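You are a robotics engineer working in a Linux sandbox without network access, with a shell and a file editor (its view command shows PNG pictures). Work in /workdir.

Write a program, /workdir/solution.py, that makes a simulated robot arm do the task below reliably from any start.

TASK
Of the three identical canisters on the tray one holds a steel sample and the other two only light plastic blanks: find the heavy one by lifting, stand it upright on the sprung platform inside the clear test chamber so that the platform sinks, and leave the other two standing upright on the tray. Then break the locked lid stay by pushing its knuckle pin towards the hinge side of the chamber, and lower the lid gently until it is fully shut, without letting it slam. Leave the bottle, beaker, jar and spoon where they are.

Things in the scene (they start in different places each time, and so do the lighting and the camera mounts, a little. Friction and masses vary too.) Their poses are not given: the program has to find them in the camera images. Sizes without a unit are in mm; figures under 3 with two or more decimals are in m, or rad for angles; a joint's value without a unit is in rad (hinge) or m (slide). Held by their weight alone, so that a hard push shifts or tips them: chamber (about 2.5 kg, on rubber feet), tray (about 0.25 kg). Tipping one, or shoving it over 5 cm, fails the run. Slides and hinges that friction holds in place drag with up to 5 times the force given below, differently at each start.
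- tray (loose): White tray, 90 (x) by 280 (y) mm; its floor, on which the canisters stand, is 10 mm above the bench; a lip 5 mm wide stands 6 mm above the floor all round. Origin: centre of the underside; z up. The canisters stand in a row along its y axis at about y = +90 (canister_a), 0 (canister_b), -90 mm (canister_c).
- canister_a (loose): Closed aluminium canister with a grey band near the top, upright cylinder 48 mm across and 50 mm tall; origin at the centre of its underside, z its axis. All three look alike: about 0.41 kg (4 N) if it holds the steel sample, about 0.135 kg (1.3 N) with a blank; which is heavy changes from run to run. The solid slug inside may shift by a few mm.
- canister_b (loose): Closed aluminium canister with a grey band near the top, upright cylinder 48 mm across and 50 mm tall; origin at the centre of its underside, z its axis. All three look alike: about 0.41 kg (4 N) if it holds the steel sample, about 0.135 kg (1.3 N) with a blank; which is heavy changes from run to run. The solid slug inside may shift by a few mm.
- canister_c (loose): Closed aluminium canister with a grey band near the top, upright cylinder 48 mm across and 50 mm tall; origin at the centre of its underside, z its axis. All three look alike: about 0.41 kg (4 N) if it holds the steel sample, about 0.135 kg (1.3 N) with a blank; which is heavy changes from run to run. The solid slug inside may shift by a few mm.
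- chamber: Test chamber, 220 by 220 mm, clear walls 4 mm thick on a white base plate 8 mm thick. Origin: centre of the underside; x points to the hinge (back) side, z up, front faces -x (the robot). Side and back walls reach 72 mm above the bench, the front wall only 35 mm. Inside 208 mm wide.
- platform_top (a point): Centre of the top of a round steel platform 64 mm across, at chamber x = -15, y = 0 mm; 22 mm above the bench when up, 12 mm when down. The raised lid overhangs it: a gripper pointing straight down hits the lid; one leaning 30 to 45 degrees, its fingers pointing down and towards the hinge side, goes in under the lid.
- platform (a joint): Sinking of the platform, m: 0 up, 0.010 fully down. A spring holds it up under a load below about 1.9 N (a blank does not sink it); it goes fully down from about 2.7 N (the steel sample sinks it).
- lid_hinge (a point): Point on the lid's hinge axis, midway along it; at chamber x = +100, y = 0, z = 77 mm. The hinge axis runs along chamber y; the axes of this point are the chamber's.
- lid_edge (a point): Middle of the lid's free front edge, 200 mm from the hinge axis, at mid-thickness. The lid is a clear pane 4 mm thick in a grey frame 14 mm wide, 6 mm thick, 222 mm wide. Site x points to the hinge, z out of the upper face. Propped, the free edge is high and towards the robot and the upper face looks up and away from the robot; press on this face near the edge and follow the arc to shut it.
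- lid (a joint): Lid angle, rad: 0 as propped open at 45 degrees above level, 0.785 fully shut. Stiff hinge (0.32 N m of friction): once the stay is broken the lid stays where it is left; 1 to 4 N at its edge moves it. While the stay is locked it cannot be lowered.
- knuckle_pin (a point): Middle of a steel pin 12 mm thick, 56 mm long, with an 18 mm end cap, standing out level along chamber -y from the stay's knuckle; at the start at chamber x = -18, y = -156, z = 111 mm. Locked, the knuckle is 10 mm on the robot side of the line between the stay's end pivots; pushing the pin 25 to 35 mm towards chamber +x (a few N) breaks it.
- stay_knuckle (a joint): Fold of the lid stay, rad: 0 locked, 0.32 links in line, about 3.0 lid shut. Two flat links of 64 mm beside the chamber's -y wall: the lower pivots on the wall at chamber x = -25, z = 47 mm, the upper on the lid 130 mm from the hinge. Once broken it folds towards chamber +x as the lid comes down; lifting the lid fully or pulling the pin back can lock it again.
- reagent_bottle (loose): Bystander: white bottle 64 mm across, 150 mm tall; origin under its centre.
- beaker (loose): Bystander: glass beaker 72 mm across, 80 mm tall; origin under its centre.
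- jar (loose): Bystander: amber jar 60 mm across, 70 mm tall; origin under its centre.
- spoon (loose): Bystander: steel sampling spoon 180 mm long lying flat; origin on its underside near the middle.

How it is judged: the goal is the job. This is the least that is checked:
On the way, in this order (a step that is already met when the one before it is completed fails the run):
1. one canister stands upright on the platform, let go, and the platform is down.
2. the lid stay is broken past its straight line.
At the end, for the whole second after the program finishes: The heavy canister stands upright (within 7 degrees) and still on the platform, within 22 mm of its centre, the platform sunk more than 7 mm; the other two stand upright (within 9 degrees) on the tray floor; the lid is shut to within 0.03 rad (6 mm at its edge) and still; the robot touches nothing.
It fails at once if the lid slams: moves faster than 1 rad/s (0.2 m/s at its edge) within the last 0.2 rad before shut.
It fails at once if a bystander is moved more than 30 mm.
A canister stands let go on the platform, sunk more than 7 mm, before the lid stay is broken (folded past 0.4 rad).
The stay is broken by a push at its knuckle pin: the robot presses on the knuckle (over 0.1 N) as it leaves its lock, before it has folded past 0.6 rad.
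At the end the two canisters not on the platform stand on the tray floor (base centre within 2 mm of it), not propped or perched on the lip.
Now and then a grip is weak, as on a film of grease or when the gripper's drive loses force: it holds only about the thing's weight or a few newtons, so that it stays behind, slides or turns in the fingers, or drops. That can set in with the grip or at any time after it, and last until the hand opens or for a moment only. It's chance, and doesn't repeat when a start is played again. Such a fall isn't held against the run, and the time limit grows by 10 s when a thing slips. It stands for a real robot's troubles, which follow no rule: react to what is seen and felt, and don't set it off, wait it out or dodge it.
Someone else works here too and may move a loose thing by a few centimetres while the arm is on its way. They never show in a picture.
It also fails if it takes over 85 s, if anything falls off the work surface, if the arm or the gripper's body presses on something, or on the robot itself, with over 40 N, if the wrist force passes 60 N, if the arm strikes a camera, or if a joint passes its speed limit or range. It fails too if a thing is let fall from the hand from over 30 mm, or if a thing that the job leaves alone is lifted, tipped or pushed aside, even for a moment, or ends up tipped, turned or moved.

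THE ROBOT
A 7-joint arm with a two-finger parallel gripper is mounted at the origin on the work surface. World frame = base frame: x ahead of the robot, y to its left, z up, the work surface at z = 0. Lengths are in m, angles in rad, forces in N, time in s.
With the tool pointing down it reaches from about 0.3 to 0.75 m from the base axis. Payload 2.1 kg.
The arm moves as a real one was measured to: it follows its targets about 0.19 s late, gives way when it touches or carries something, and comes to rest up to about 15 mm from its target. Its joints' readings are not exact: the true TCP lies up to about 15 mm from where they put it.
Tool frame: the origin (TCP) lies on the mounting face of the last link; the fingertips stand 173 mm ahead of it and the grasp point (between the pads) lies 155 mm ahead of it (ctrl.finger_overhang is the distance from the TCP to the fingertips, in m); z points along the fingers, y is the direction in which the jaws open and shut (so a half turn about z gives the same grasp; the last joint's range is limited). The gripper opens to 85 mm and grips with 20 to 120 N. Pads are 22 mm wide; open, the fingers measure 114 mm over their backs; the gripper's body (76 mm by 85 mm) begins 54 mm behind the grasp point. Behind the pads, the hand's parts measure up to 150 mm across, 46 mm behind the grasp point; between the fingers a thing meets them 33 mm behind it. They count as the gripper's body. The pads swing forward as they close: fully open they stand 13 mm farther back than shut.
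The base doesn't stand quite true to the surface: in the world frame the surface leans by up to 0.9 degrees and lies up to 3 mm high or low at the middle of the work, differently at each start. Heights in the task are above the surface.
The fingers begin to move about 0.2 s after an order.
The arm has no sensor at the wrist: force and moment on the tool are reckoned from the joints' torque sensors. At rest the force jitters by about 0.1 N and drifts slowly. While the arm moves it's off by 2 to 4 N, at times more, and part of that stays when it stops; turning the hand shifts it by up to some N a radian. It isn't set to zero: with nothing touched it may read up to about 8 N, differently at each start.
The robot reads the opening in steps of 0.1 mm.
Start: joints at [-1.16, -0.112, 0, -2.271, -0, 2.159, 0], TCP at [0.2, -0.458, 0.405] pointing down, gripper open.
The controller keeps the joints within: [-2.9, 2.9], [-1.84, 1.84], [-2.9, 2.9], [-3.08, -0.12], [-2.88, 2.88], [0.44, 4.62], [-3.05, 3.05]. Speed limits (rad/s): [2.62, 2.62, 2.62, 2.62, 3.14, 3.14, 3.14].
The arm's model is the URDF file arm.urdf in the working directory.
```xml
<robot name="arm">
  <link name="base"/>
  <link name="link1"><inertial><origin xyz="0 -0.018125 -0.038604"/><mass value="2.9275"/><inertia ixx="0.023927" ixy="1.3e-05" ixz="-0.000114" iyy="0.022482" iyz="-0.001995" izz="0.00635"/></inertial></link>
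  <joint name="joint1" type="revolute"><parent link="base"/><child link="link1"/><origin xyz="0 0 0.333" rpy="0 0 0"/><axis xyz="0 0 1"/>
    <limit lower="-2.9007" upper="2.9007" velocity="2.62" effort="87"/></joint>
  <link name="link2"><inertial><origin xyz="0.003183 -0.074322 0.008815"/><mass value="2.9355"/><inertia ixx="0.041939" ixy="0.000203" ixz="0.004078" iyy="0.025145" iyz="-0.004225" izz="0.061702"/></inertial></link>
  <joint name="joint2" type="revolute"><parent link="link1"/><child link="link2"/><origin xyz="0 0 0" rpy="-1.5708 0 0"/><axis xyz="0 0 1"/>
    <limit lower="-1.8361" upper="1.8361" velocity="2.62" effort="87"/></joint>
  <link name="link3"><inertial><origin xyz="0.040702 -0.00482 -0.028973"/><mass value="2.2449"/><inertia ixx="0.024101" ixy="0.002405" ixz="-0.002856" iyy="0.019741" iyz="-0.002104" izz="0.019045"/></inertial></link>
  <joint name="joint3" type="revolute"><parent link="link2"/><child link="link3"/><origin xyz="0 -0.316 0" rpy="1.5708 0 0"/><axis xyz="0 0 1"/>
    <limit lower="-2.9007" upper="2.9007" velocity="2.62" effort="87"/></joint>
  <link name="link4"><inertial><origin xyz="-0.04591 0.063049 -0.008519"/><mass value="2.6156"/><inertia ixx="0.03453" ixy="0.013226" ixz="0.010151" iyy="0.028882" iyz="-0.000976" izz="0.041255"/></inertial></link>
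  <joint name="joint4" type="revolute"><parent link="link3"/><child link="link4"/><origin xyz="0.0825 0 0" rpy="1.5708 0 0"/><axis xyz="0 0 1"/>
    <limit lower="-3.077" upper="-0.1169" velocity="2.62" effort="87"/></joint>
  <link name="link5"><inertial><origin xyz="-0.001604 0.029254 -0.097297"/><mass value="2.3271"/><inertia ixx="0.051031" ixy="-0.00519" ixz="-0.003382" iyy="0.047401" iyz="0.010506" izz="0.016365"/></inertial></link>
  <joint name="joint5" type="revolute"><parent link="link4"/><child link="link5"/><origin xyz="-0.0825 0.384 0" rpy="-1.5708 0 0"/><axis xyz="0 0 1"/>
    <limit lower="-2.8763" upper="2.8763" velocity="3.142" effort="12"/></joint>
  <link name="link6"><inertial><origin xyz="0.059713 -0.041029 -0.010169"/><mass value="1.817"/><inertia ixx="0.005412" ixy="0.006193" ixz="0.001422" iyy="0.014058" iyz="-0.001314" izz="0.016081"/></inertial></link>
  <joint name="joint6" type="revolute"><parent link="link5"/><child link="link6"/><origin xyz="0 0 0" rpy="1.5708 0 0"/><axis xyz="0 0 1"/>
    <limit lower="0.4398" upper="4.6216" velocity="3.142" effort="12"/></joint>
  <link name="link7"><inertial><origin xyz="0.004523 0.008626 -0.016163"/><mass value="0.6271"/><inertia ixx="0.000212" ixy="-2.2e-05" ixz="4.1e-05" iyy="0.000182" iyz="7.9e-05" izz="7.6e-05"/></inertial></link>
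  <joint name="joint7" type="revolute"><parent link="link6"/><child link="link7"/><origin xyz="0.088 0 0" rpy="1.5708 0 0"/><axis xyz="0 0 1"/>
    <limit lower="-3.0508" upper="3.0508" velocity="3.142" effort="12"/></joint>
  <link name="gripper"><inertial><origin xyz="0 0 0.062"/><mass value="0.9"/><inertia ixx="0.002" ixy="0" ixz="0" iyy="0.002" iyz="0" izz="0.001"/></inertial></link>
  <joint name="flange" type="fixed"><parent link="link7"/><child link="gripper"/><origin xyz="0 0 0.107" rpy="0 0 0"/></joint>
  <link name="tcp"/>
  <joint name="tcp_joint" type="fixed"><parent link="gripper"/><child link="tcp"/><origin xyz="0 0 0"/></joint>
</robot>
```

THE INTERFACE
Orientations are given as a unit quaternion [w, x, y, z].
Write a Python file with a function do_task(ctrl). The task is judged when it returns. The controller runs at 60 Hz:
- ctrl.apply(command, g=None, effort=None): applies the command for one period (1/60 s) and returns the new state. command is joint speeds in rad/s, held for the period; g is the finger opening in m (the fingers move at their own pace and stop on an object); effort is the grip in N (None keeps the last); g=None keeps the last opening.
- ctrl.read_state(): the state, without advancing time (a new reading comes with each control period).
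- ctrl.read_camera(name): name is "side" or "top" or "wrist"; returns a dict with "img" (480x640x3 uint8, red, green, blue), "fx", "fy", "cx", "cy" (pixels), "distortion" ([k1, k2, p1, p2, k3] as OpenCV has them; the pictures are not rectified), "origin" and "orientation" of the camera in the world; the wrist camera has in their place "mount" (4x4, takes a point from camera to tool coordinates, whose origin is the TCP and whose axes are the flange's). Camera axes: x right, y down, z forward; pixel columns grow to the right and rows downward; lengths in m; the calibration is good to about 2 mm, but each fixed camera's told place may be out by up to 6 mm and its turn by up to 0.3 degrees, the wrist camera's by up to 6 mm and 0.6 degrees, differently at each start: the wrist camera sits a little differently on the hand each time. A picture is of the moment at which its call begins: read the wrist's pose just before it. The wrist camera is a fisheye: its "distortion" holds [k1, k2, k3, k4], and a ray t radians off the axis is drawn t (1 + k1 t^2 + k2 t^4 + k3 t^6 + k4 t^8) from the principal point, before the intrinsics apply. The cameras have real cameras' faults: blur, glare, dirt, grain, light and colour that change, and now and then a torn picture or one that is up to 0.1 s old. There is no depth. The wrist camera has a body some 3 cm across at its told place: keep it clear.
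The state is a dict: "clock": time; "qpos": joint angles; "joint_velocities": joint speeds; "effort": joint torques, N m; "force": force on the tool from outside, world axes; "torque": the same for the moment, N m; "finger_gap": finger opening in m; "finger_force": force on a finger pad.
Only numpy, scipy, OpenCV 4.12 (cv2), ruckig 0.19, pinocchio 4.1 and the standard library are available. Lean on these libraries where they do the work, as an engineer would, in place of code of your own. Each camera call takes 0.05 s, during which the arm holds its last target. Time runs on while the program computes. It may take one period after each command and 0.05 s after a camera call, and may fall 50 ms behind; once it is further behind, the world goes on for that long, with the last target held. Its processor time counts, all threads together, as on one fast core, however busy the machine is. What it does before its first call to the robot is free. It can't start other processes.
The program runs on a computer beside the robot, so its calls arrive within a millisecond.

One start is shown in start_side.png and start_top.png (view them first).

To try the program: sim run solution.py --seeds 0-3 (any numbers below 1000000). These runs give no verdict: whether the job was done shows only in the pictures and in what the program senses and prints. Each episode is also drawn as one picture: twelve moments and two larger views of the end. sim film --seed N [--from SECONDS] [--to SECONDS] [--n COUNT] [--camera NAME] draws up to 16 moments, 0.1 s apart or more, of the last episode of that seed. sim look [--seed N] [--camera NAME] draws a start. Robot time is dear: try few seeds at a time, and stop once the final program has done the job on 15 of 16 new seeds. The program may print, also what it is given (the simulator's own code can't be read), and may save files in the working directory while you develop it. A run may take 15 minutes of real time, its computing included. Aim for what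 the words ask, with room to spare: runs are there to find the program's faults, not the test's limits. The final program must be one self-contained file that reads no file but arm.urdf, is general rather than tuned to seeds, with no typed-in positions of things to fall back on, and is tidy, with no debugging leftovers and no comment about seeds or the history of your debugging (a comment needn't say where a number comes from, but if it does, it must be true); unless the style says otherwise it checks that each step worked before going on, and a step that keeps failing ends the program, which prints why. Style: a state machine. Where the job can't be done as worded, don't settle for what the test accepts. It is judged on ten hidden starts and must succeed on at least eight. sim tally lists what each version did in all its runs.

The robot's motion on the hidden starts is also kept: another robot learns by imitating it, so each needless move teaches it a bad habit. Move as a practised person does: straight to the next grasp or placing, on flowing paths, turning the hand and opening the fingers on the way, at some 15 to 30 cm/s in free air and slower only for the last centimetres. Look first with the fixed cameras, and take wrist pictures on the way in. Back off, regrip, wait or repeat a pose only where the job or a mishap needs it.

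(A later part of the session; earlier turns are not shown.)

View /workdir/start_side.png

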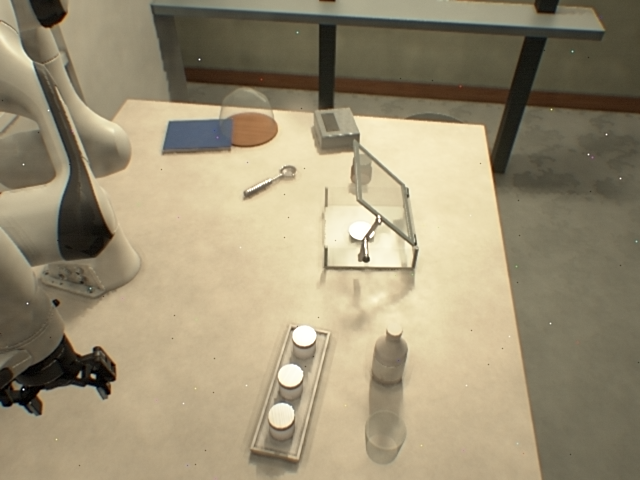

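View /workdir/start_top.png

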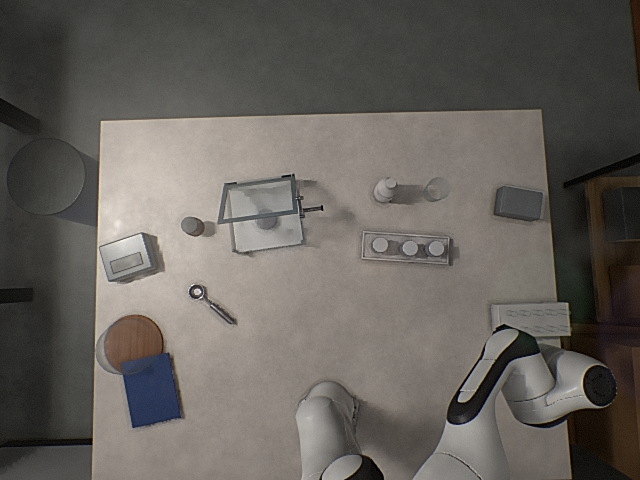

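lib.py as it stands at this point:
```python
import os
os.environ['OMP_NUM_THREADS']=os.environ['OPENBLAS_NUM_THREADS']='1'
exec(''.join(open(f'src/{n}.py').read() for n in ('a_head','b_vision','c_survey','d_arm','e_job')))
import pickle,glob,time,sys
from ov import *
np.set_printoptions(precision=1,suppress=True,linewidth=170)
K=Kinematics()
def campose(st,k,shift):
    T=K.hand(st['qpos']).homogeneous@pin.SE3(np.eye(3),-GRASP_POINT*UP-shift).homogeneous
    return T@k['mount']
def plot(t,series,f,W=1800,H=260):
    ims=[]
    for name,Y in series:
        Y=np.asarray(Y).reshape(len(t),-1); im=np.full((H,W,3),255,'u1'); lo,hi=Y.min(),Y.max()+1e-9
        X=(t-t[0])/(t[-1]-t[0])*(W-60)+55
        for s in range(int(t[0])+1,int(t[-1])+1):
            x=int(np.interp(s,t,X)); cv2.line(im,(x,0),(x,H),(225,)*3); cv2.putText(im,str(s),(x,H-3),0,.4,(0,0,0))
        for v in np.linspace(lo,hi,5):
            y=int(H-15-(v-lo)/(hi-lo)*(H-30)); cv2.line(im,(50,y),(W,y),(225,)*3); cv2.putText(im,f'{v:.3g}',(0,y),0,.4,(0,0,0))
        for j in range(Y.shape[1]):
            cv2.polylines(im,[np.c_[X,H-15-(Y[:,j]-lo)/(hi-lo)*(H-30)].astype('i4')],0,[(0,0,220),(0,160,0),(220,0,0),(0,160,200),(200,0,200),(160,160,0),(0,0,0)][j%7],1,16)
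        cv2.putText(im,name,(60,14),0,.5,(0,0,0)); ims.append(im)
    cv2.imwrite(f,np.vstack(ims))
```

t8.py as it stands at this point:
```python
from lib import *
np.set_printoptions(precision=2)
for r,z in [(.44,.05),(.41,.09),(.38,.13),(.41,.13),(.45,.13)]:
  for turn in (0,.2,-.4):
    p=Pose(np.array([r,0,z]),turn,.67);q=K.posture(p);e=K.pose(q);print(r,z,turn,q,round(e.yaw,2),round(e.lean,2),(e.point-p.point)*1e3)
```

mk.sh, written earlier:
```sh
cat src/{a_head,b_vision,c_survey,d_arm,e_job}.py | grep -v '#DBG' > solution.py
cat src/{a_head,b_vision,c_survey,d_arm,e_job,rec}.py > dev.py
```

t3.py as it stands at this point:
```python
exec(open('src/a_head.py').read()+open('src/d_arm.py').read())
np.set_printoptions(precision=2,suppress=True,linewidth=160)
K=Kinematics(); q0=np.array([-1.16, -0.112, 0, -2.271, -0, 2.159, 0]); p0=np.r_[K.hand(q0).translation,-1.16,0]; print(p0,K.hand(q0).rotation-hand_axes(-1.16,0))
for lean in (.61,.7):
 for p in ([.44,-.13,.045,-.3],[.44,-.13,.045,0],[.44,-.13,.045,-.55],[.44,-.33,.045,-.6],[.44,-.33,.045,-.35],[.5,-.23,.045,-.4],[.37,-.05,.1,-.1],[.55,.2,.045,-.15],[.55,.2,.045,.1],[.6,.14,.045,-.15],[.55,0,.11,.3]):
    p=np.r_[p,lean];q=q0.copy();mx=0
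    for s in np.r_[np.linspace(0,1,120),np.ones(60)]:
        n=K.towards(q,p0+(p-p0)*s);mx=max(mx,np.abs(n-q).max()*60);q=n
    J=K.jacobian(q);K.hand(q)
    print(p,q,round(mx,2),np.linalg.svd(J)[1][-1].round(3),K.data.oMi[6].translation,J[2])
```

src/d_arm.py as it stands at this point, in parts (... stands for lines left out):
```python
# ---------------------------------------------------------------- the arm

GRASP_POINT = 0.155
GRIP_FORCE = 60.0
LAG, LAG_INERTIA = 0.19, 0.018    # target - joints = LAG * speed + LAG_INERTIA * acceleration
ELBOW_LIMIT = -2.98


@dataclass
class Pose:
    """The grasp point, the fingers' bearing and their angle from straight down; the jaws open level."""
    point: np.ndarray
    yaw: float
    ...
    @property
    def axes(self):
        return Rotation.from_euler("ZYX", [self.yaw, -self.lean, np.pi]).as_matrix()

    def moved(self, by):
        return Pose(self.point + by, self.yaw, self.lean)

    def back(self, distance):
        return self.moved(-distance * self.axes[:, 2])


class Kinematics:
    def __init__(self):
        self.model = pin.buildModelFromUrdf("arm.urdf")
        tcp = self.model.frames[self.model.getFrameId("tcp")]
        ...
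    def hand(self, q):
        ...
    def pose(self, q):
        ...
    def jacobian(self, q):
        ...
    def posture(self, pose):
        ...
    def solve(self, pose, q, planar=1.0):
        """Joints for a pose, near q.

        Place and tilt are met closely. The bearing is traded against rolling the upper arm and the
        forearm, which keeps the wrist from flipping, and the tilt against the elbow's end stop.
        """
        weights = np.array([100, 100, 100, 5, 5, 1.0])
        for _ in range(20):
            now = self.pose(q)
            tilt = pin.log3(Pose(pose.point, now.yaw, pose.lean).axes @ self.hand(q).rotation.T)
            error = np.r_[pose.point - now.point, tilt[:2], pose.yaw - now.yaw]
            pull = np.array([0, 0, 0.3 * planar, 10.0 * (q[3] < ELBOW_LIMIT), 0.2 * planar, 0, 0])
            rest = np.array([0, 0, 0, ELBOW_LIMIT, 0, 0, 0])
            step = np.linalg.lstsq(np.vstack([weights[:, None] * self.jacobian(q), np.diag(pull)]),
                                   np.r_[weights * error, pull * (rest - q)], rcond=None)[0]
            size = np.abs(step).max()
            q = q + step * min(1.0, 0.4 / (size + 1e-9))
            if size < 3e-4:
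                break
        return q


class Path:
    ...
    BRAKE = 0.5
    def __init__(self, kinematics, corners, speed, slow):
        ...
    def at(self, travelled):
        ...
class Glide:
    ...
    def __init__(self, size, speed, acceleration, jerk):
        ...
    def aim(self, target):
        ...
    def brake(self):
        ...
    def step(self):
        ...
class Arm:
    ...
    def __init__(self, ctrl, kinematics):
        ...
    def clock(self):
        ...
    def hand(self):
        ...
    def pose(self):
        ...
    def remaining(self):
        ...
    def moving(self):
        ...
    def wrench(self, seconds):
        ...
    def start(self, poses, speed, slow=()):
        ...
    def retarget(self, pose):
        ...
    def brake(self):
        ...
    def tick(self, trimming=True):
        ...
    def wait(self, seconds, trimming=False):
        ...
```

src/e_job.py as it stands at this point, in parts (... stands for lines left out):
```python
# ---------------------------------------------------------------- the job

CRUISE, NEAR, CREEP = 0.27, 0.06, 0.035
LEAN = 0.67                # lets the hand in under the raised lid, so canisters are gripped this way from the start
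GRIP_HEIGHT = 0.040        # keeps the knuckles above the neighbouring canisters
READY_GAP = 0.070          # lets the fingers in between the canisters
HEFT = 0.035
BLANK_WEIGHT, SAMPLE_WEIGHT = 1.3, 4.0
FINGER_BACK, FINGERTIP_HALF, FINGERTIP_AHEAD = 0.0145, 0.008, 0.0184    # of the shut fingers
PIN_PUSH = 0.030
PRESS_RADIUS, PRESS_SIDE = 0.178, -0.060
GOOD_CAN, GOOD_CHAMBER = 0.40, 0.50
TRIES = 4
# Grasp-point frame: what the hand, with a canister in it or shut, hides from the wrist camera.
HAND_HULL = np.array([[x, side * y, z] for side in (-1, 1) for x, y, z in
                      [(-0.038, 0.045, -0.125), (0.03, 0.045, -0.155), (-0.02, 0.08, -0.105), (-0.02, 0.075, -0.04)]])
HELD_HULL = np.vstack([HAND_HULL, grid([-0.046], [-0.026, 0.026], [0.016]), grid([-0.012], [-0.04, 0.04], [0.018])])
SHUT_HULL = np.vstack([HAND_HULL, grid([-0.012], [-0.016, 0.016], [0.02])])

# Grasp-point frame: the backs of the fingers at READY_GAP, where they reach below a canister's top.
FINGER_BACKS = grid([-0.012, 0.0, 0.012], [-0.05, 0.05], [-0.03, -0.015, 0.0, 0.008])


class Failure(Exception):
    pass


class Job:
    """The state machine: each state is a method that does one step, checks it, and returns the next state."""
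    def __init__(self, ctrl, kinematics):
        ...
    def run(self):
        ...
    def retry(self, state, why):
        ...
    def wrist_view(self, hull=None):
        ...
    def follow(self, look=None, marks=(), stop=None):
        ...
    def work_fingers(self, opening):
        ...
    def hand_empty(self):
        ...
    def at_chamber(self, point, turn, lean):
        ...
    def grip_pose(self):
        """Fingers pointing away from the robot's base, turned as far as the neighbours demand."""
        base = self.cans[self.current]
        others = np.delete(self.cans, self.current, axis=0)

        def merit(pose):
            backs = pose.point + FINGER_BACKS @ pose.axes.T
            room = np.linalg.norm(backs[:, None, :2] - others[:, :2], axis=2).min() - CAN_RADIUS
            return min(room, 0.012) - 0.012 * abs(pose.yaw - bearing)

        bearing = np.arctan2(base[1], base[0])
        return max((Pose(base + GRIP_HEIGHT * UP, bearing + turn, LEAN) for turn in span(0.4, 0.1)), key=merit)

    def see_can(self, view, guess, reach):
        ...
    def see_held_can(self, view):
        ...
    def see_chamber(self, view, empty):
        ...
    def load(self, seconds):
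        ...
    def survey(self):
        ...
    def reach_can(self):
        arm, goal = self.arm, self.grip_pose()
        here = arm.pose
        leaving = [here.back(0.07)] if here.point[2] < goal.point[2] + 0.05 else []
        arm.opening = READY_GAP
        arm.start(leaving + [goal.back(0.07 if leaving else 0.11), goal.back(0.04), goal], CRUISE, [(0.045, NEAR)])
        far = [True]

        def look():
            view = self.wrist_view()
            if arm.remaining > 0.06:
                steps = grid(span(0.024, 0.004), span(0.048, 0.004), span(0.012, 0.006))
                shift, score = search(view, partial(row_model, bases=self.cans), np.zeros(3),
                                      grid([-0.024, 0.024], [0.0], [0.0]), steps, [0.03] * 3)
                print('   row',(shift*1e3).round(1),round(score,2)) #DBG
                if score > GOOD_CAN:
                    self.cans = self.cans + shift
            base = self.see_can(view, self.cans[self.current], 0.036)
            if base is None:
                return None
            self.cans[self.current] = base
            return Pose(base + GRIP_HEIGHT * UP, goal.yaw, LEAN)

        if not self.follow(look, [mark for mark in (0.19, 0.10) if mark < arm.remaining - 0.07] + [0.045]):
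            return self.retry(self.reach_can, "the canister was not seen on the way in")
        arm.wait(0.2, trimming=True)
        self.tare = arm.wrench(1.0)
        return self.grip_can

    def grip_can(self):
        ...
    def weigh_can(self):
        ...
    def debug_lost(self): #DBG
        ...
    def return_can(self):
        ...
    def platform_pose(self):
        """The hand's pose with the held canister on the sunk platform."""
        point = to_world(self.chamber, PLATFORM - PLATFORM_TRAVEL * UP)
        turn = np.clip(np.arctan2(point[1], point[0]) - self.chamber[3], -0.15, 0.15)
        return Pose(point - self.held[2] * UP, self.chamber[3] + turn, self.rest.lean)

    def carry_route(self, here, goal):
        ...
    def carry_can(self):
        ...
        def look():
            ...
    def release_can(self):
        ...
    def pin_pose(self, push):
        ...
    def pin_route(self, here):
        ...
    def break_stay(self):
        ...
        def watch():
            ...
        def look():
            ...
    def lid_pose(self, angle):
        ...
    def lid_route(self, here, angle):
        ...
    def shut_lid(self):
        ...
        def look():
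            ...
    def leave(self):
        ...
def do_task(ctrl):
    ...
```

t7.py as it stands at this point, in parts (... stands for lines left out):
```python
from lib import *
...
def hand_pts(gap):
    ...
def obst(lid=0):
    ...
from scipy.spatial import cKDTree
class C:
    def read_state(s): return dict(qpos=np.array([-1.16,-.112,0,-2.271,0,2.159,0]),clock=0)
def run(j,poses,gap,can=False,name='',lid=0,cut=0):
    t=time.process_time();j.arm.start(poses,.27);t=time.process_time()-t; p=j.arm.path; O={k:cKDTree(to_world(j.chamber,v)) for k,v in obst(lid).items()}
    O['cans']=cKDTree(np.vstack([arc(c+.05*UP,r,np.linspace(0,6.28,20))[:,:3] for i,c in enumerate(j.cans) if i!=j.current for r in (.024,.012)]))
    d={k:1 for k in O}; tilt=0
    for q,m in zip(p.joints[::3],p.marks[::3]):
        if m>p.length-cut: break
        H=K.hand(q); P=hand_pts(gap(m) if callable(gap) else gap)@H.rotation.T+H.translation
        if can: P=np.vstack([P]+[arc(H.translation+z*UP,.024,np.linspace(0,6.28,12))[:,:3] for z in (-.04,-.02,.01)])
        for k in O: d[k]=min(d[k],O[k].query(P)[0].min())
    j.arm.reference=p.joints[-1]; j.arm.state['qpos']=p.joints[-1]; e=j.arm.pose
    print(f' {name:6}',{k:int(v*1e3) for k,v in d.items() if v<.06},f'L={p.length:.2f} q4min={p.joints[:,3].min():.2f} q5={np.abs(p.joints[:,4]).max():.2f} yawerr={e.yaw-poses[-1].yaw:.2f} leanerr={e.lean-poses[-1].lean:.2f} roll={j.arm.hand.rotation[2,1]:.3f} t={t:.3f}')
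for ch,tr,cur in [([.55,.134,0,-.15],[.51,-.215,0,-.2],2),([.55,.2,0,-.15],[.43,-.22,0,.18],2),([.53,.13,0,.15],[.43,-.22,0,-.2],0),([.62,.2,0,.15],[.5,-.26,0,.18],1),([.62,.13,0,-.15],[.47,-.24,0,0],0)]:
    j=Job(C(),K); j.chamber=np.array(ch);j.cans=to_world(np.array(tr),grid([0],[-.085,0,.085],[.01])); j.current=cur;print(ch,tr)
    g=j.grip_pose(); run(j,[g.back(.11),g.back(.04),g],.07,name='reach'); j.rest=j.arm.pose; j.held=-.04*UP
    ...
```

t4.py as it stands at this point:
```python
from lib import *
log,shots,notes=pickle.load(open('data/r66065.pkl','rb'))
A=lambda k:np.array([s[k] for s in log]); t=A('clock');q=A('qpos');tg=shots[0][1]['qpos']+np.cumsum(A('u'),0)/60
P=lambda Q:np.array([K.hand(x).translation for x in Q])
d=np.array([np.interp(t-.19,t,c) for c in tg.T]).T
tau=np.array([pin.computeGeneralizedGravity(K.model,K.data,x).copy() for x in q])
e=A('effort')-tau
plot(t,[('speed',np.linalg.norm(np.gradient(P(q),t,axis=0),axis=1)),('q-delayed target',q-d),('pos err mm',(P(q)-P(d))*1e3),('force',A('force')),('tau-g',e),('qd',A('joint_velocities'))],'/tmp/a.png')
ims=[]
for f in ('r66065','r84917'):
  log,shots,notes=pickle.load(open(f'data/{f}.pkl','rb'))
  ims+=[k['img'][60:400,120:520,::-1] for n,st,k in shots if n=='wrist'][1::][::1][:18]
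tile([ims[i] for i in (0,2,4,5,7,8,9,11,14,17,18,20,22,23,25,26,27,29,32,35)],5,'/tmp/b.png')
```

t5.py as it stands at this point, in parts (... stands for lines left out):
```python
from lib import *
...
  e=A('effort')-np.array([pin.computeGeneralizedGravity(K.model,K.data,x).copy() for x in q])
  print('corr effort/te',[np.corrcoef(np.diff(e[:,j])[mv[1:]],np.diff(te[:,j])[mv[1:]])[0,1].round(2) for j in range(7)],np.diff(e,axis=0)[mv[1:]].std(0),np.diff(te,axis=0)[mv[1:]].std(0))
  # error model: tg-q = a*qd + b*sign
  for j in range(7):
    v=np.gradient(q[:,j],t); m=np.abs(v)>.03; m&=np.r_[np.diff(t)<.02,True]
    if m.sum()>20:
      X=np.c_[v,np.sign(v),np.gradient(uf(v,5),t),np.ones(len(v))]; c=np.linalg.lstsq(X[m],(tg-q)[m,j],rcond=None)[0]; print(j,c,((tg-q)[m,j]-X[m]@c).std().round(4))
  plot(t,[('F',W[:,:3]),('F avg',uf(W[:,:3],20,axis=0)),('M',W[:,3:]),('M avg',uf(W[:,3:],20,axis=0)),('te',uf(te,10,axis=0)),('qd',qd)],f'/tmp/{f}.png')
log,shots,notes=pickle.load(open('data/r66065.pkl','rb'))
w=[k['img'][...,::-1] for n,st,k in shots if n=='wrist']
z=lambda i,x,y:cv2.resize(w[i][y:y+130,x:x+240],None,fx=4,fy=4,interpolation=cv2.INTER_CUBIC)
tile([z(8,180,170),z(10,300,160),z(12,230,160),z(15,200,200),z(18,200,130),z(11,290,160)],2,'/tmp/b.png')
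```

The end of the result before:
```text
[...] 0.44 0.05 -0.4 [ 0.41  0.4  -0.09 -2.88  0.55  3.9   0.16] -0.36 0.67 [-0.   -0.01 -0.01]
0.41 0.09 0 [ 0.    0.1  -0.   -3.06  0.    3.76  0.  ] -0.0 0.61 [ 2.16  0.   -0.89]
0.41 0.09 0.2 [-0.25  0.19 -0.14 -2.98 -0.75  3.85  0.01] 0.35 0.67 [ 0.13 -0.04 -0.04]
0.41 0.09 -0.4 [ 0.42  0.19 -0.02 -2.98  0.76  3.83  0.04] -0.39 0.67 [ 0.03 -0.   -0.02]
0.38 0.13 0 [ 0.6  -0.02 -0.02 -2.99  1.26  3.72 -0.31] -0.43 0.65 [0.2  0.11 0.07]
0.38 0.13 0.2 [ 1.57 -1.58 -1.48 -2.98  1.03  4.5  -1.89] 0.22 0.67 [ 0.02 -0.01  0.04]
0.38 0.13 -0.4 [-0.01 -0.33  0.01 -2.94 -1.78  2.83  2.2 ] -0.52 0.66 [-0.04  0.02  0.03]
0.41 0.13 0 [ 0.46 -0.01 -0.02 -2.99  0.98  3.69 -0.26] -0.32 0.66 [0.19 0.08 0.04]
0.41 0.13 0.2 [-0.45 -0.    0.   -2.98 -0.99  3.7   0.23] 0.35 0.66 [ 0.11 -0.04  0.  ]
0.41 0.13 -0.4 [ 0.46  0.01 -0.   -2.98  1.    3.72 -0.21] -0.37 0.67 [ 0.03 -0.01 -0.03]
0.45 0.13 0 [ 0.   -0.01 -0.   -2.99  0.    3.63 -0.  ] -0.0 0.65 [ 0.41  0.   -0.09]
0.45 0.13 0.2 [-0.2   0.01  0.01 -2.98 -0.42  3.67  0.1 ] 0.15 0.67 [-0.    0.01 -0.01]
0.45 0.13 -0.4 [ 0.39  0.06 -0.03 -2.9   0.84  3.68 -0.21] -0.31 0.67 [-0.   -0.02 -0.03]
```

```bash
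cd /workdir; python3 - <<'E'
from lib import *
q=np.array([0,0,0,-2.97,0,3,0.]);K.hand(q);print(np.linalg.norm(K.data.oMi[6].translation-K.data.oMi[2].translation).round(4))
s=open('src/d_arm.py').read()
s=s.replace("ELBOW_LIMIT = -2.98\n","SHOULDER, WRIST = np.array([0.0, 0.0, 0.333]), np.array([-0.088, 0.0, -0.107 - GRASP_POINT])\nFOLDED = 0.235                    # shoulder to wrist with the elbow 0.1 rad short of its end stop\n")
s=s.replace('''        forearm, which keeps the wrist from flipping, and the tilt against the elbow's end stop.
        """
''','''        forearm, which keeps the wrist from flipping.
        """
        pose = pose.reachable()
        pull = planar * np.array([0, 0, 0.3, 0, 0.2, 0, 0])
''')
s=s.replace('''            pull = np.array([0, 0, 0.3 * planar, 10.0 * (q[3] < ELBOW_LIMIT), 0.2 * planar, 0, 0])
            rest = np.array([0, 0, 0, ELBOW_LIMIT, 0, 0, 0])
''','').replace("pull * (rest - q)","-pull * q")
s=s.replace('''    def back(self, distance):
        return self.moved(-distance * self.axes[:, 2])
''','''    def back(self, distance, slant=None):
        """Drawn back along the fingers, or along a line that slants that much from the vertical."""
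        line_of_retreat = self if slant is None else Pose(self.point, self.yaw, slant)
        return self.moved(-distance * line_of_retreat.axes[:, 2])

    def reachable(self):
        """Stood more upright, if the elbow can't fold far enough for this lean."""
        radial = Pose(self.point, np.arctan2(self.point[1], self.point[0]), self.lean)
        while radial.lean > 0.01 and np.linalg.norm(radial.point + radial.axes @ WRIST - SHOULDER) < FOLDED:
            radial.lean -= 0.01
        return Pose(self.point, self.yaw, radial.lean)
''')
s=s.replace('''return Rotation.from_euler("ZYX", [self.yaw, -self.lean, np.pi]).as_matrix()''','''return pin.rpy.rpyToMatrix(np.pi, -self.lean, self.yaw)''')
open('src/d_arm.py','w').write(s)
s=open('src/e_job.py').read()
s=s.replace("GRIP_HEIGHT = ","LEAST_LEAN = 0.63\nSLANT = 0.35               # of the way down to a canister\nGRIP_HEIGHT = ",1)
s=s.replace('''        return max((Pose(base + GRIP_HEIGHT * UP, bearing + turn, LEAN) for turn in span(0.4, 0.1)), key=merit)''','''        lean = Pose(base + GRIP_HEIGHT * UP, bearing, LEAN).back(0.04, SLANT).reachable().lean
        return max((Pose(base + GRIP_HEIGHT * UP, bearing + turn, lean) for turn in span(0.3, 0.1)), key=merit)''')
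s=s.replace("[here.back(0.07)]","[here.back(0.06, SLANT)]").replace("[goal.back(0.07 if leaving else 0.11), goal.back(0.04), goal], CRUISE,","[goal.back(0.07 if leaving else 0.11, SLANT), goal.back(0.04, SLANT), goal],\n                  CRUISE,")
s=s.replace("goal.yaw, LEAN)","goal.yaw, goal.lean)").replace("self.chamber[3] + turn, self.rest.lean)","self.chamber[3] + turn, max(self.rest.lean, LEAST_LEAN))")
open('src/e_job.py','w').write(s)
E
sed -i 's/g.back(.11),g.back(.04)/g.back(.11,SLANT),g.back(.04,SLANT)/' t7.py; python3 t8.py; python3 t7.py | grep -v -e ' lid  '
```

```text
0.2344
0.44 0.05 0 [-0.    0.39 -0.   -2.93  0.    3.99 -0.  ] 0.0 0.67 [-0. -0.  0.]
0.44 0.05 0.2 [-0.21  0.39  0.05 -2.92 -0.27  3.97 -0.1 ] 0.18 0.67 [-0.  0. -0.]
0.44 0.05 -0.4 [ 0.41  0.4  -0.09 -2.88  0.55  3.9   0.16] -0.36 0.67 [-0.   -0.01 -0.01]
0.41 0.09 0 [-0.   -0.07  0.   -2.97  0.    3.26 -0.  ] 0.0 0.37 [-0. -0. -0.]
0.41 0.09 0.2 [ 0.17 -0.08 -0.22 -2.97 -0.12  3.26 -0.  ] 0.07 0.37 [-0.01  0.03  0.01]
0.41 0.09 -0.4 [-0.79 -0.11  0.74 -2.94 -0.39  3.21  0.59] -0.23 0.35 [-1.16 -0.18 -0.18]
0.38 0.13 0 [-0.   -0.34  0.   -2.96 -0.    2.86 -0.  ] 0.0 0.23 [-0. -0. -0.]
0.38 0.13 0.2 [ 0.04 -0.34 -0.04 -2.96  0.11  2.85 -0.3 ] 0.2 0.23 [-0.  0.  0.]
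0.38 0.13 -0.4 [-0.06 -0.33  0.08 -2.94 -0.2   2.82  0.6 ] -0.4 0.23 [-0. -0.  0.]
0.41 0.13 0 [-0.   -0.25  0.   -2.97 -0.    3.07 -0.  ] 0.0 0.36 [-0. -0. -0.]
0.41 0.13 0.2 [ 0.16 -0.25 -0.14 -2.96  0.24  3.06 -0.4 ] 0.18 0.36 [-0.    0.01  0.01]
0.41 0.13 -0.4 [-0.23 -0.26  0.21 -2.92 -0.48  2.99  0.82] -0.38 0.36 [-0.   -0.01  0.02]
0.45 0.13 0 [-0.   -0.07  0.   -2.97  0.    3.48 -0.  ] 0.0 0.58 [-0. -0. -0.]
0.45 0.13 0.2 [-0.13 -0.05 -0.05 -2.94 -0.47  3.49  0.19] 0.12 0.58 [-0.    0.02 -0.02]
0.45 0.13 -0.4 [ 0.34  0.   -0.   -2.85  0.99  3.52 -0.43] -0.27 0.59 [-0.01 -0.03 -0.06]
[0.55, 0.134, 0, -0.15] [0.51, -0.215, 0, -0.2]
 reach  {'pin': 9, 'cans': 11} L=0.58 q4min=-2.79 q5=0.00 yawerr=0.00 leanerr=0.00 roll=-0.000 t=0.002
 lift   {'pin': 22, 'cans': 21} L=0.04 q4min=-2.68 q5=0.00 yawerr=0.00 leanerr=0.00 roll=-0.000 t=0.001
 carry  {'lid': 19, 'walls': 20, 'pin': 15, 'stay': 58, 'cans': 23} L=0.48 q4min=-2.96 q5=0.43 yawerr=0.03 leanerr=0.00 roll=-0.002 t=0.004
 pin    {'lid': 29, 'walls': 33, 'pin': 18, 'stay': 22} L=0.57 q4min=-2.84 q5=0.47 yawerr=0.00 leanerr=-0.00 roll=-0.001 t=0.005
[0.55, 0.2, 0, -0.15] [0.43, -0.22, 0, 0.18]
 reach  {'cans': 15} L=0.51 q4min=-2.96 q5=0.00 yawerr=0.00 leanerr=0.00 roll=-0.000 t=0.002
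 lift   {'cans': 19} L=0.04 q4min=-2.92 q5=0.00 yawerr=0.00 leanerr=-0.00 roll=-0.000 t=0.001
 carry  {'lid': 16, 'walls': 26, 'pin': 57, 'stay': 56, 'cans': 25} L=0.53 q4min=-2.95 q5=0.86 yawerr=0.06 leanerr=0.00 roll=-0.003 t=0.004
 pin    {'lid': 25, 'walls': 33, 'pin': 18, 'stay': 22} L=0.56 q4min=-2.76 q5=0.69 yawerr=0.00 leanerr=-0.00 roll=-0.001 t=0.005
[0.53, 0.13, 0, 0.15] [0.43, -0.22, 0, -0.2]
 reach  {'cans': 10} L=0.43 q4min=-2.82 q5=0.67 yawerr=-0.03 leanerr=0.00 roll=0.002 t=0.002
 lift   {'cans': 10} L=0.04 q4min=-2.74 q5=0.44 yawerr=-0.04 leanerr=0.00 roll=0.002 t=0.001
 carry  {'lid': 18, 'walls': 21, 'cans': 22} L=0.56 q4min=-2.97 q5=0.44 yawerr=0.00 leanerr=0.00 roll=-0.000 t=0.004
 pin    {'lid': 25, 'walls': 36, 'pin': 18, 'stay': 22} L=0.59 q4min=-2.88 q5=0.37 yawerr=0.00 leanerr=-0.00 roll=-0.001 t=0.004
[0.62, 0.2, 0, 0.15] [0.5, -0.26, 0, 0.18]
 reach  {'cans': 12} L=0.48 q4min=-2.70 q5=0.44 yawerr=0.02 leanerr=0.00 roll=-0.001 t=0.002
 lift   {'cans': 10} L=0.04 q4min=-2.61 q5=0.29 yawerr=0.03 leanerr=0.00 roll=-0.001 t=0.001
 carry  {'lid': 20, 'walls': 23, 'cans': 18} L=0.58 q4min=-2.87 q5=0.47 yawerr=0.00 leanerr=0.00 roll=-0.000 t=0.003
 pin    {'lid': 30, 'walls': 34, 'pin': 19, 'stay': 23} L=0.55 q4min=-2.58 q5=0.34 yawerr=0.00 leanerr=-0.00 roll=-0.000 t=0.004
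[0.62, 0.13, 0, -0.15] [0.47, -0.24, 0, 0]
 reach  {'cans': 14} L=0.46 q4min=-2.64 q5=0.66 yawerr=0.04 leanerr=0.00 roll=-0.002 t=0.002
 lift   {'cans': 12} L=0.04 q4min=-2.56 q5=0.43 yawerr=0.05 leanerr=0.00 roll=-0.002 t=0.001
 carry  {'lid': 20, 'walls': 19, 'pin': 59, 'stay': 59, 'cans': 16} L=0.61 q4min=-2.86 q5=0.63 yawerr=0.03 leanerr=0.00 roll=-0.002 t=0.004
 pin    {'lid': 30, 'walls': 33, 'pin': 19, 'stay': 23} L=0.55 q4min=-2.64 q5=0.42 yawerr=0.00 leanerr=-0.00 roll=-0.000 t=0.004
```

```bash
cd /workdir; python3 - <<'E'
s=open('src/d_arm.py').read()
s=s.replace("FOLDED = 0.235 ","FOLDED = 0.223 ").replace("elbow 0.1 rad short","elbow just short")
open('src/d_arm.py','w').write(s)
s=open('src/e_job.py').read()
s=s.replace('''            return min(room, 0.012) - 0.012''','''            room_at_pin = np.linalg.norm(pose.point + KNUCKLES @ pose.axes.T - pin_end, axis=1).min()
            return min(room, 0.012) + 0.5 * min(room_at_pin, 0.04) - 0.012''')
s=s.replace('''        others = np.delete(self.cans, self.current, axis=0)
''','''        others = np.delete(self.cans, self.current, axis=0)
        pin_end = to_world(self.chamber, stay_geometry(self.swing)[0] - [0.0, PIN_LENGTH / 2, 0.0])
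''')
s=s.replace('''[-0.03, -0.015, 0.0, 0.008])
''','''[-0.03, -0.015, 0.0, 0.008])
KNUCKLES = grid([0.02], [-0.07, 0.07], [-0.10, -0.07, -0.04])
''')
open('src/e_job.py','w').write(s)
E
python3 t7.py | grep -e reach -e carry; bash mk.sh; sim run dev.py --seeds 2-3
```

```text
 reach  {'pin': 8, 'stay': 49, 'cans': 11} L=0.60 q4min=-2.72 q5=0.67 yawerr=0.04 leanerr=0.00 roll=-0.002 t=0.003
 carry  {'lid': 20, 'walls': 23, 'pin': 7, 'stay': 43, 'cans': 25} L=0.47 q4min=-2.97 q5=0.63 yawerr=0.03 leanerr=0.00 roll=-0.002 t=0.004
 reach  {'cans': 15} L=0.52 q4min=-3.00 q5=0.00 yawerr=0.00 leanerr=0.00 roll=-0.000 t=0.002
 carry  {'lid': 16, 'walls': 28, 'pin': 57, 'stay': 56, 'cans': 26} L=0.53 q4min=-2.99 q5=0.86 yawerr=0.06 leanerr=0.00 roll=-0.003 t=0.005
 reach  {'cans': 10} L=0.43 q4min=-2.82 q5=0.67 yawerr=-0.03 leanerr=0.00 roll=0.002 t=0.002
 carry  {'lid': 18, 'walls': 21, 'cans': 23} L=0.56 q4min=-3.00 q5=0.44 yawerr=0.00 leanerr=0.00 roll=-0.000 t=0.004
 reach  {'cans': 12} L=0.48 q4min=-2.70 q5=0.44 yawerr=0.02 leanerr=0.00 roll=-0.001 t=0.002
 carry  {'lid': 20, 'walls': 23, 'cans': 18} L=0.58 q4min=-2.87 q5=0.47 yawerr=0.00 leanerr=0.00 roll=-0.000 t=0.003
 reach  {'cans': 14} L=0.46 q4min=-2.64 q5=0.66 yawerr=0.04 leanerr=0.00 roll=-0.002 t=0.002
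 carry  {'lid': 20, 'walls': 19, 'pin': 59, 'stay': 59, 'cans': 16} L=0.61 q4min=-2.86 q5=0.63 yawerr=0.03 leanerr=0.00 roll=-0.002 t=0.004
seed 2: ran (21.58 s, 0.8 s of it while the program computed)
  peaks (forces smoothed over 0.04 s; joint_speed as a share of its limit): {'wrist_N': 30.44, 'joint_speed': 0.48}; upsets: ['chamber was moved 19 mm at 7.8 s']
  printed:
      0.0 s  survey
        [ 0.0059  0.0002 -0.0029] 0.8424507975578308 [ 0.572  0.145 -0.    -0.131] 0.5692391395568848 [ 0.481 -0.23   0.    -0.176] 0.4783340096473694 [[ 0.46962559 -0.31351169  0.01000089]
     [ 0.47976468 -0.22369198  0.01000042]
     [ 0.49331191 -0.13420324  0.0100002 ]]
      0.9 s  reach_can
       row [-0.7 -6.  -2.7] 0.64
       can [ 0.  -0.3  1.2] 0.67 2.04
       row [1.  1.2 1. ] 0.67
       can [-0.7 -0.   1. ] 0.61 2.44
       can [ 1.   0.9 -0.3] 0.67 3.12
      4.2 s  grip_can
       can [ 0.7 -1.1 -0.5] 0.66 4.21
       off [-0.5 -1.1  1.8] 0.6708318232882744
       gap 0.046125000000000006 62.43593892781064
      4.7 s  weigh_can
       held [  1.4  -0.5 -39.3] 0.54 5.81
       load 6.13 5.74
             canister 0 weighs 5.9 N
      5.8 s  carry_can
       chamber 0.0 [-0.1 -1.9  6.7 18.8] 0.74 7.51
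       chamber 0.0 [ 14.7 -11.9   2.1 -17.5] 0.85 7.92
       held [ -1.1  -0.8 -38.4] 0.51 8.44
       chamber 0.0 [ 5.5  4.1 -4.8 14.2] 0.71 8.44
     10.0 s  release_can
       load 2.95 1.83
       at [-12.9   0.4  17.1] 2.3894657457312896 0.6827612225414771 0.1771271339533249
       can [ 0.   0.9 -1.5] 0.77 10.44
       can in chamber [-13.5   1.   13.5]
     10.4 s  break_stay
       chamber 0.0 [-8.9 -6.6  4.8 -3.3] 0.72 12.44
       chamber 0.0 [  6.9   3.1  -8.5 -12.8] 0.77 12.88
       swing [0.57332071] 0.29337719082832336 (array([ 0.00971519, -0.156     ,  0.10076668]), np.float64(0.04706094247108661)) [-8.   1.5  0.5 -0.3  1.3  0.4]
     14.5 s  shut_lid
       chamber 0.0 [-0.2 -1.1 -7.  20.2] 0.78 15.79
       chamber 0.0 [ 0.1 -0.1  0.5  1.7] 0.72 16.02
       lid [-3.8 -1.2 10.9] [-11.3  -0.8  24.2  -0.9   2.4   0.1]
     19.1 s  leave
       final [-1.  14.4 -1.3 -8.2  3.2] 0.6477154493331909
       final [ -0.9   0.7   6.8 -12.8  17. ] 0.6994500160217285
    Done.
    rec 84917
seed 3: ran (21.19 s, 0.86 s of it while the program computed)
  peaks (forces smoothed over 0.04 s; joint_speed as a share of its limit): {'wrist_N': 34.53, 'joint_speed': 0.44}; upsets: ['chamber was moved 25 mm at 7.0 s']
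  printed:
      0.0 s  survey
        [ 0.0009  0.001  -0.0059] 0.8378100395202637 [ 0.555  0.134 -0.     0.02 ] 0.5936543345451355 [ 0.447 -0.249 -0.    -0.169] 0.6235295534133911 [[ 0.43083687 -0.3341347   0.00999944]
     [ 0.44492809 -0.24647847  0.00999916]
     [ 0.45998869 -0.16301427  0.00999915]]
      0.9 s  reach_can
       row [ 0.4 -3.5 -6.1] 0.56
       can [ 2.3 -0.3  0.9] 0.59 1.98
       row [1.6 1.  2. ] 0.58
       can [ 2.4 -0.9 -1.4] 0.57 2.38
       can [-2.3  1.8  3.3] 0.62 2.98
      4.1 s  grip_can
       can [-0.2  0.3  0. ] 0.65 4.09
       off [-1.4 -0.5  2.1] 0.6702481932832619
       gap 0.046248000000000004 61.946326084434986
      4.6 s  weigh_can
       held [  0.3   0.3 -38.5] 0.56 5.69
       load 3.47 3.67
             canister 0 weighs 3.6 N
      5.7 s  carry_can
       chamber 0.0 [-7.7 19.1  1.4 44.2] 0.69 7.33
       chamber 0.0 [  4.6   8.8  -2.7 -28.8] 0.89 7.76
       held [ -0.3   0.5 -38.6] 0.64 8.24
       chamber 0.0 [-0.4 -0.3  3.4  2.7] 0.84 8.24
      9.6 s  release_can
       load -1.43 -4.07
       at [-12.9   3.3  15.3] -2.7472225733723366 0.6818737307575082 0.1624572780484202
       can [ 2.6  0.8 10.1] 0.68 10.04
       can in chamber [-12.    3.1  21.3]
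     10.0 s  break_stay
       chamber 0.0 [ 0.2 -2.2 -7.3 -4.6] 0.73 12.06
       chamber 0.0 [ -0.4   0.7   3.4 -29.9] 0.73 12.51
       swing [0.59302561] 0.19689348340034485 (array([ 0.01076784, -0.156     ,  0.10007223]), np.float64(0.056306744438538)) [-7.  -2.2  3.5 -0.5  1.3  0.5]
     14.1 s  shut_lid
       chamber 0.0 [ 0.  -2.8 -2.4 26.8] 0.71 15.41
       chamber 0.0 [-0.2  0.9 -4.4  6.8] 0.67 15.64
       lid [-1.3 -2.1 10.2] [-6.7 -8.3 29.7 -1.7  2.1  0. ]
     18.7 s  leave
       final [-7.  12.3 -9.1 -7.7 -0.1] 0.6405044794082642
       final [-2.   0.5 10.2 -4.2 33.4] 0.7346872091293335
    Done.
    rec 66065
seed 2 drawn, picture: /workdir/pics/film_23_2.png
seed 3 drawn, picture: /workdir/pics/film_23_3.png
2 run
```

```bash
cd /workdir; cat > t9.py <<'E'
from lib import *
from scipy.ndimage import uniform_filter1d as uf
def load(f):
  log,shots,notes=pickle.load(open(f'data/{f}.pkl','rb'))
  D={k:np.array([s[k] for s in log]) for k in log[0] if k!='g'}; return D,shots
if __name__=='__main__':
 for f in sys.argv[1:]:
  D,shots=load(f);t=D['clock'];q=D['qpos'];P=np.array([K.hand(x).translation for x in q]);tg=shots[0][1]['qpos']+np.cumsum(D['u'],0)/60
  plot(t,[('z',P[:,2]),('speed',np.linalg.norm(np.gradient(P,t,axis=0),axis=1)),('F',np.clip(uf(D['force'],5,axis=0),-10,12)),('Fz',np.clip(uf(D['force'][:,2],8),-9,5)),('M',np.clip(uf(D['torque'],5,axis=0),-1,1.5)),('gap',np.c_[D['finger_gap']*1e3,D['finger_force']])],f'/tmp/{f}.png')
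E
python3 t9.py r66065 r84917
cat > t10.py <<'E'
from t9 import *
for f,ch in (('r66065',[.551,.160,0,.03]),('r84917',[.591,.135,0,-.125])):
  D,shots=load(f);t=D['clock'];q=D['qpos']
  W=[(st,k) for n,st,k in shots if n=='wrist']; shift=match_pads(W[0][1])[0]
  for st,k in W:
    if st['clock']<7.5 or st['clock']>17: continue
    out=[]
    for dt in (0,.02,.04,.06):
      qq=np.array([np.interp(st['clock']-dt,t,c) for c in q.T]); T=campose({'qpos':qq},k,shift); v=View(k,T); H=K.hand(qq); v.hide((HELD_HULL if st['clock']<11 else SHUT_HULL)@H.rotation.T+H.translation)
      p,s=search(v,partial(chamber_model,empty=st['clock']<9,swing=.58 if st['clock']>13.5 else STAY_LOCKED),np.array(ch),np.zeros((1,4)),grid(span(.016,.004),span(.016,.004),span(.016,.004),span(.08,.04)),[.02]*3+[.1]); out.append(((p-ch)*1e3,round(s,2)))
    print(round(st['clock'],2),(K.jacobian(qq)@st['joint_velocities']*100).round(),out)
E
python3 t10.py | sed 's/array//g'
```

View /tmp/r66065.png

View /workdir/pics/film_23_2.png

```text
Traceback (most recent call last):
  File "/workdir/t10.py", line 10, in <module>
    p,s=search(v,partial(chamber_model,empty=st['clock']<9,swing=.58 if st['clock']>13.5 else STAY_LOCKED),np.array(ch),np.zeros((1,4)),grid(span(.016,.004),span(.016,.004),span(.016,.004),span(.08,.04)),[.02]*3+[.1]); out.append(((p-ch)*1e3,round(s,2)))
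        ~~~~~~^^^^^^^^^^^^^^^^^^^^^^^^^^^^^^^^^^^^^^^^^^^^^^^^^^^^^^^^^^^^^^^^^^^^^^^^^^^^^^^^^^^^^^^^^^^^^^^^^^^^^^^^^^^^^^^^^^^^^^^^^^^^^^^^^^^^^^^^^^^^^^^^^^^^^^^^^^^^^^^^^^^^^^^^^^^^^^^^^^^^^^^^^^^^^^^^^^^^^^^^^^^
  File "<string>", line 357, in search
  File "<string>", line 303, in refine
  File "<string>", line 264, in __init__
ValueError: cannot reshape array of size 2040 into shape (168,2)
```

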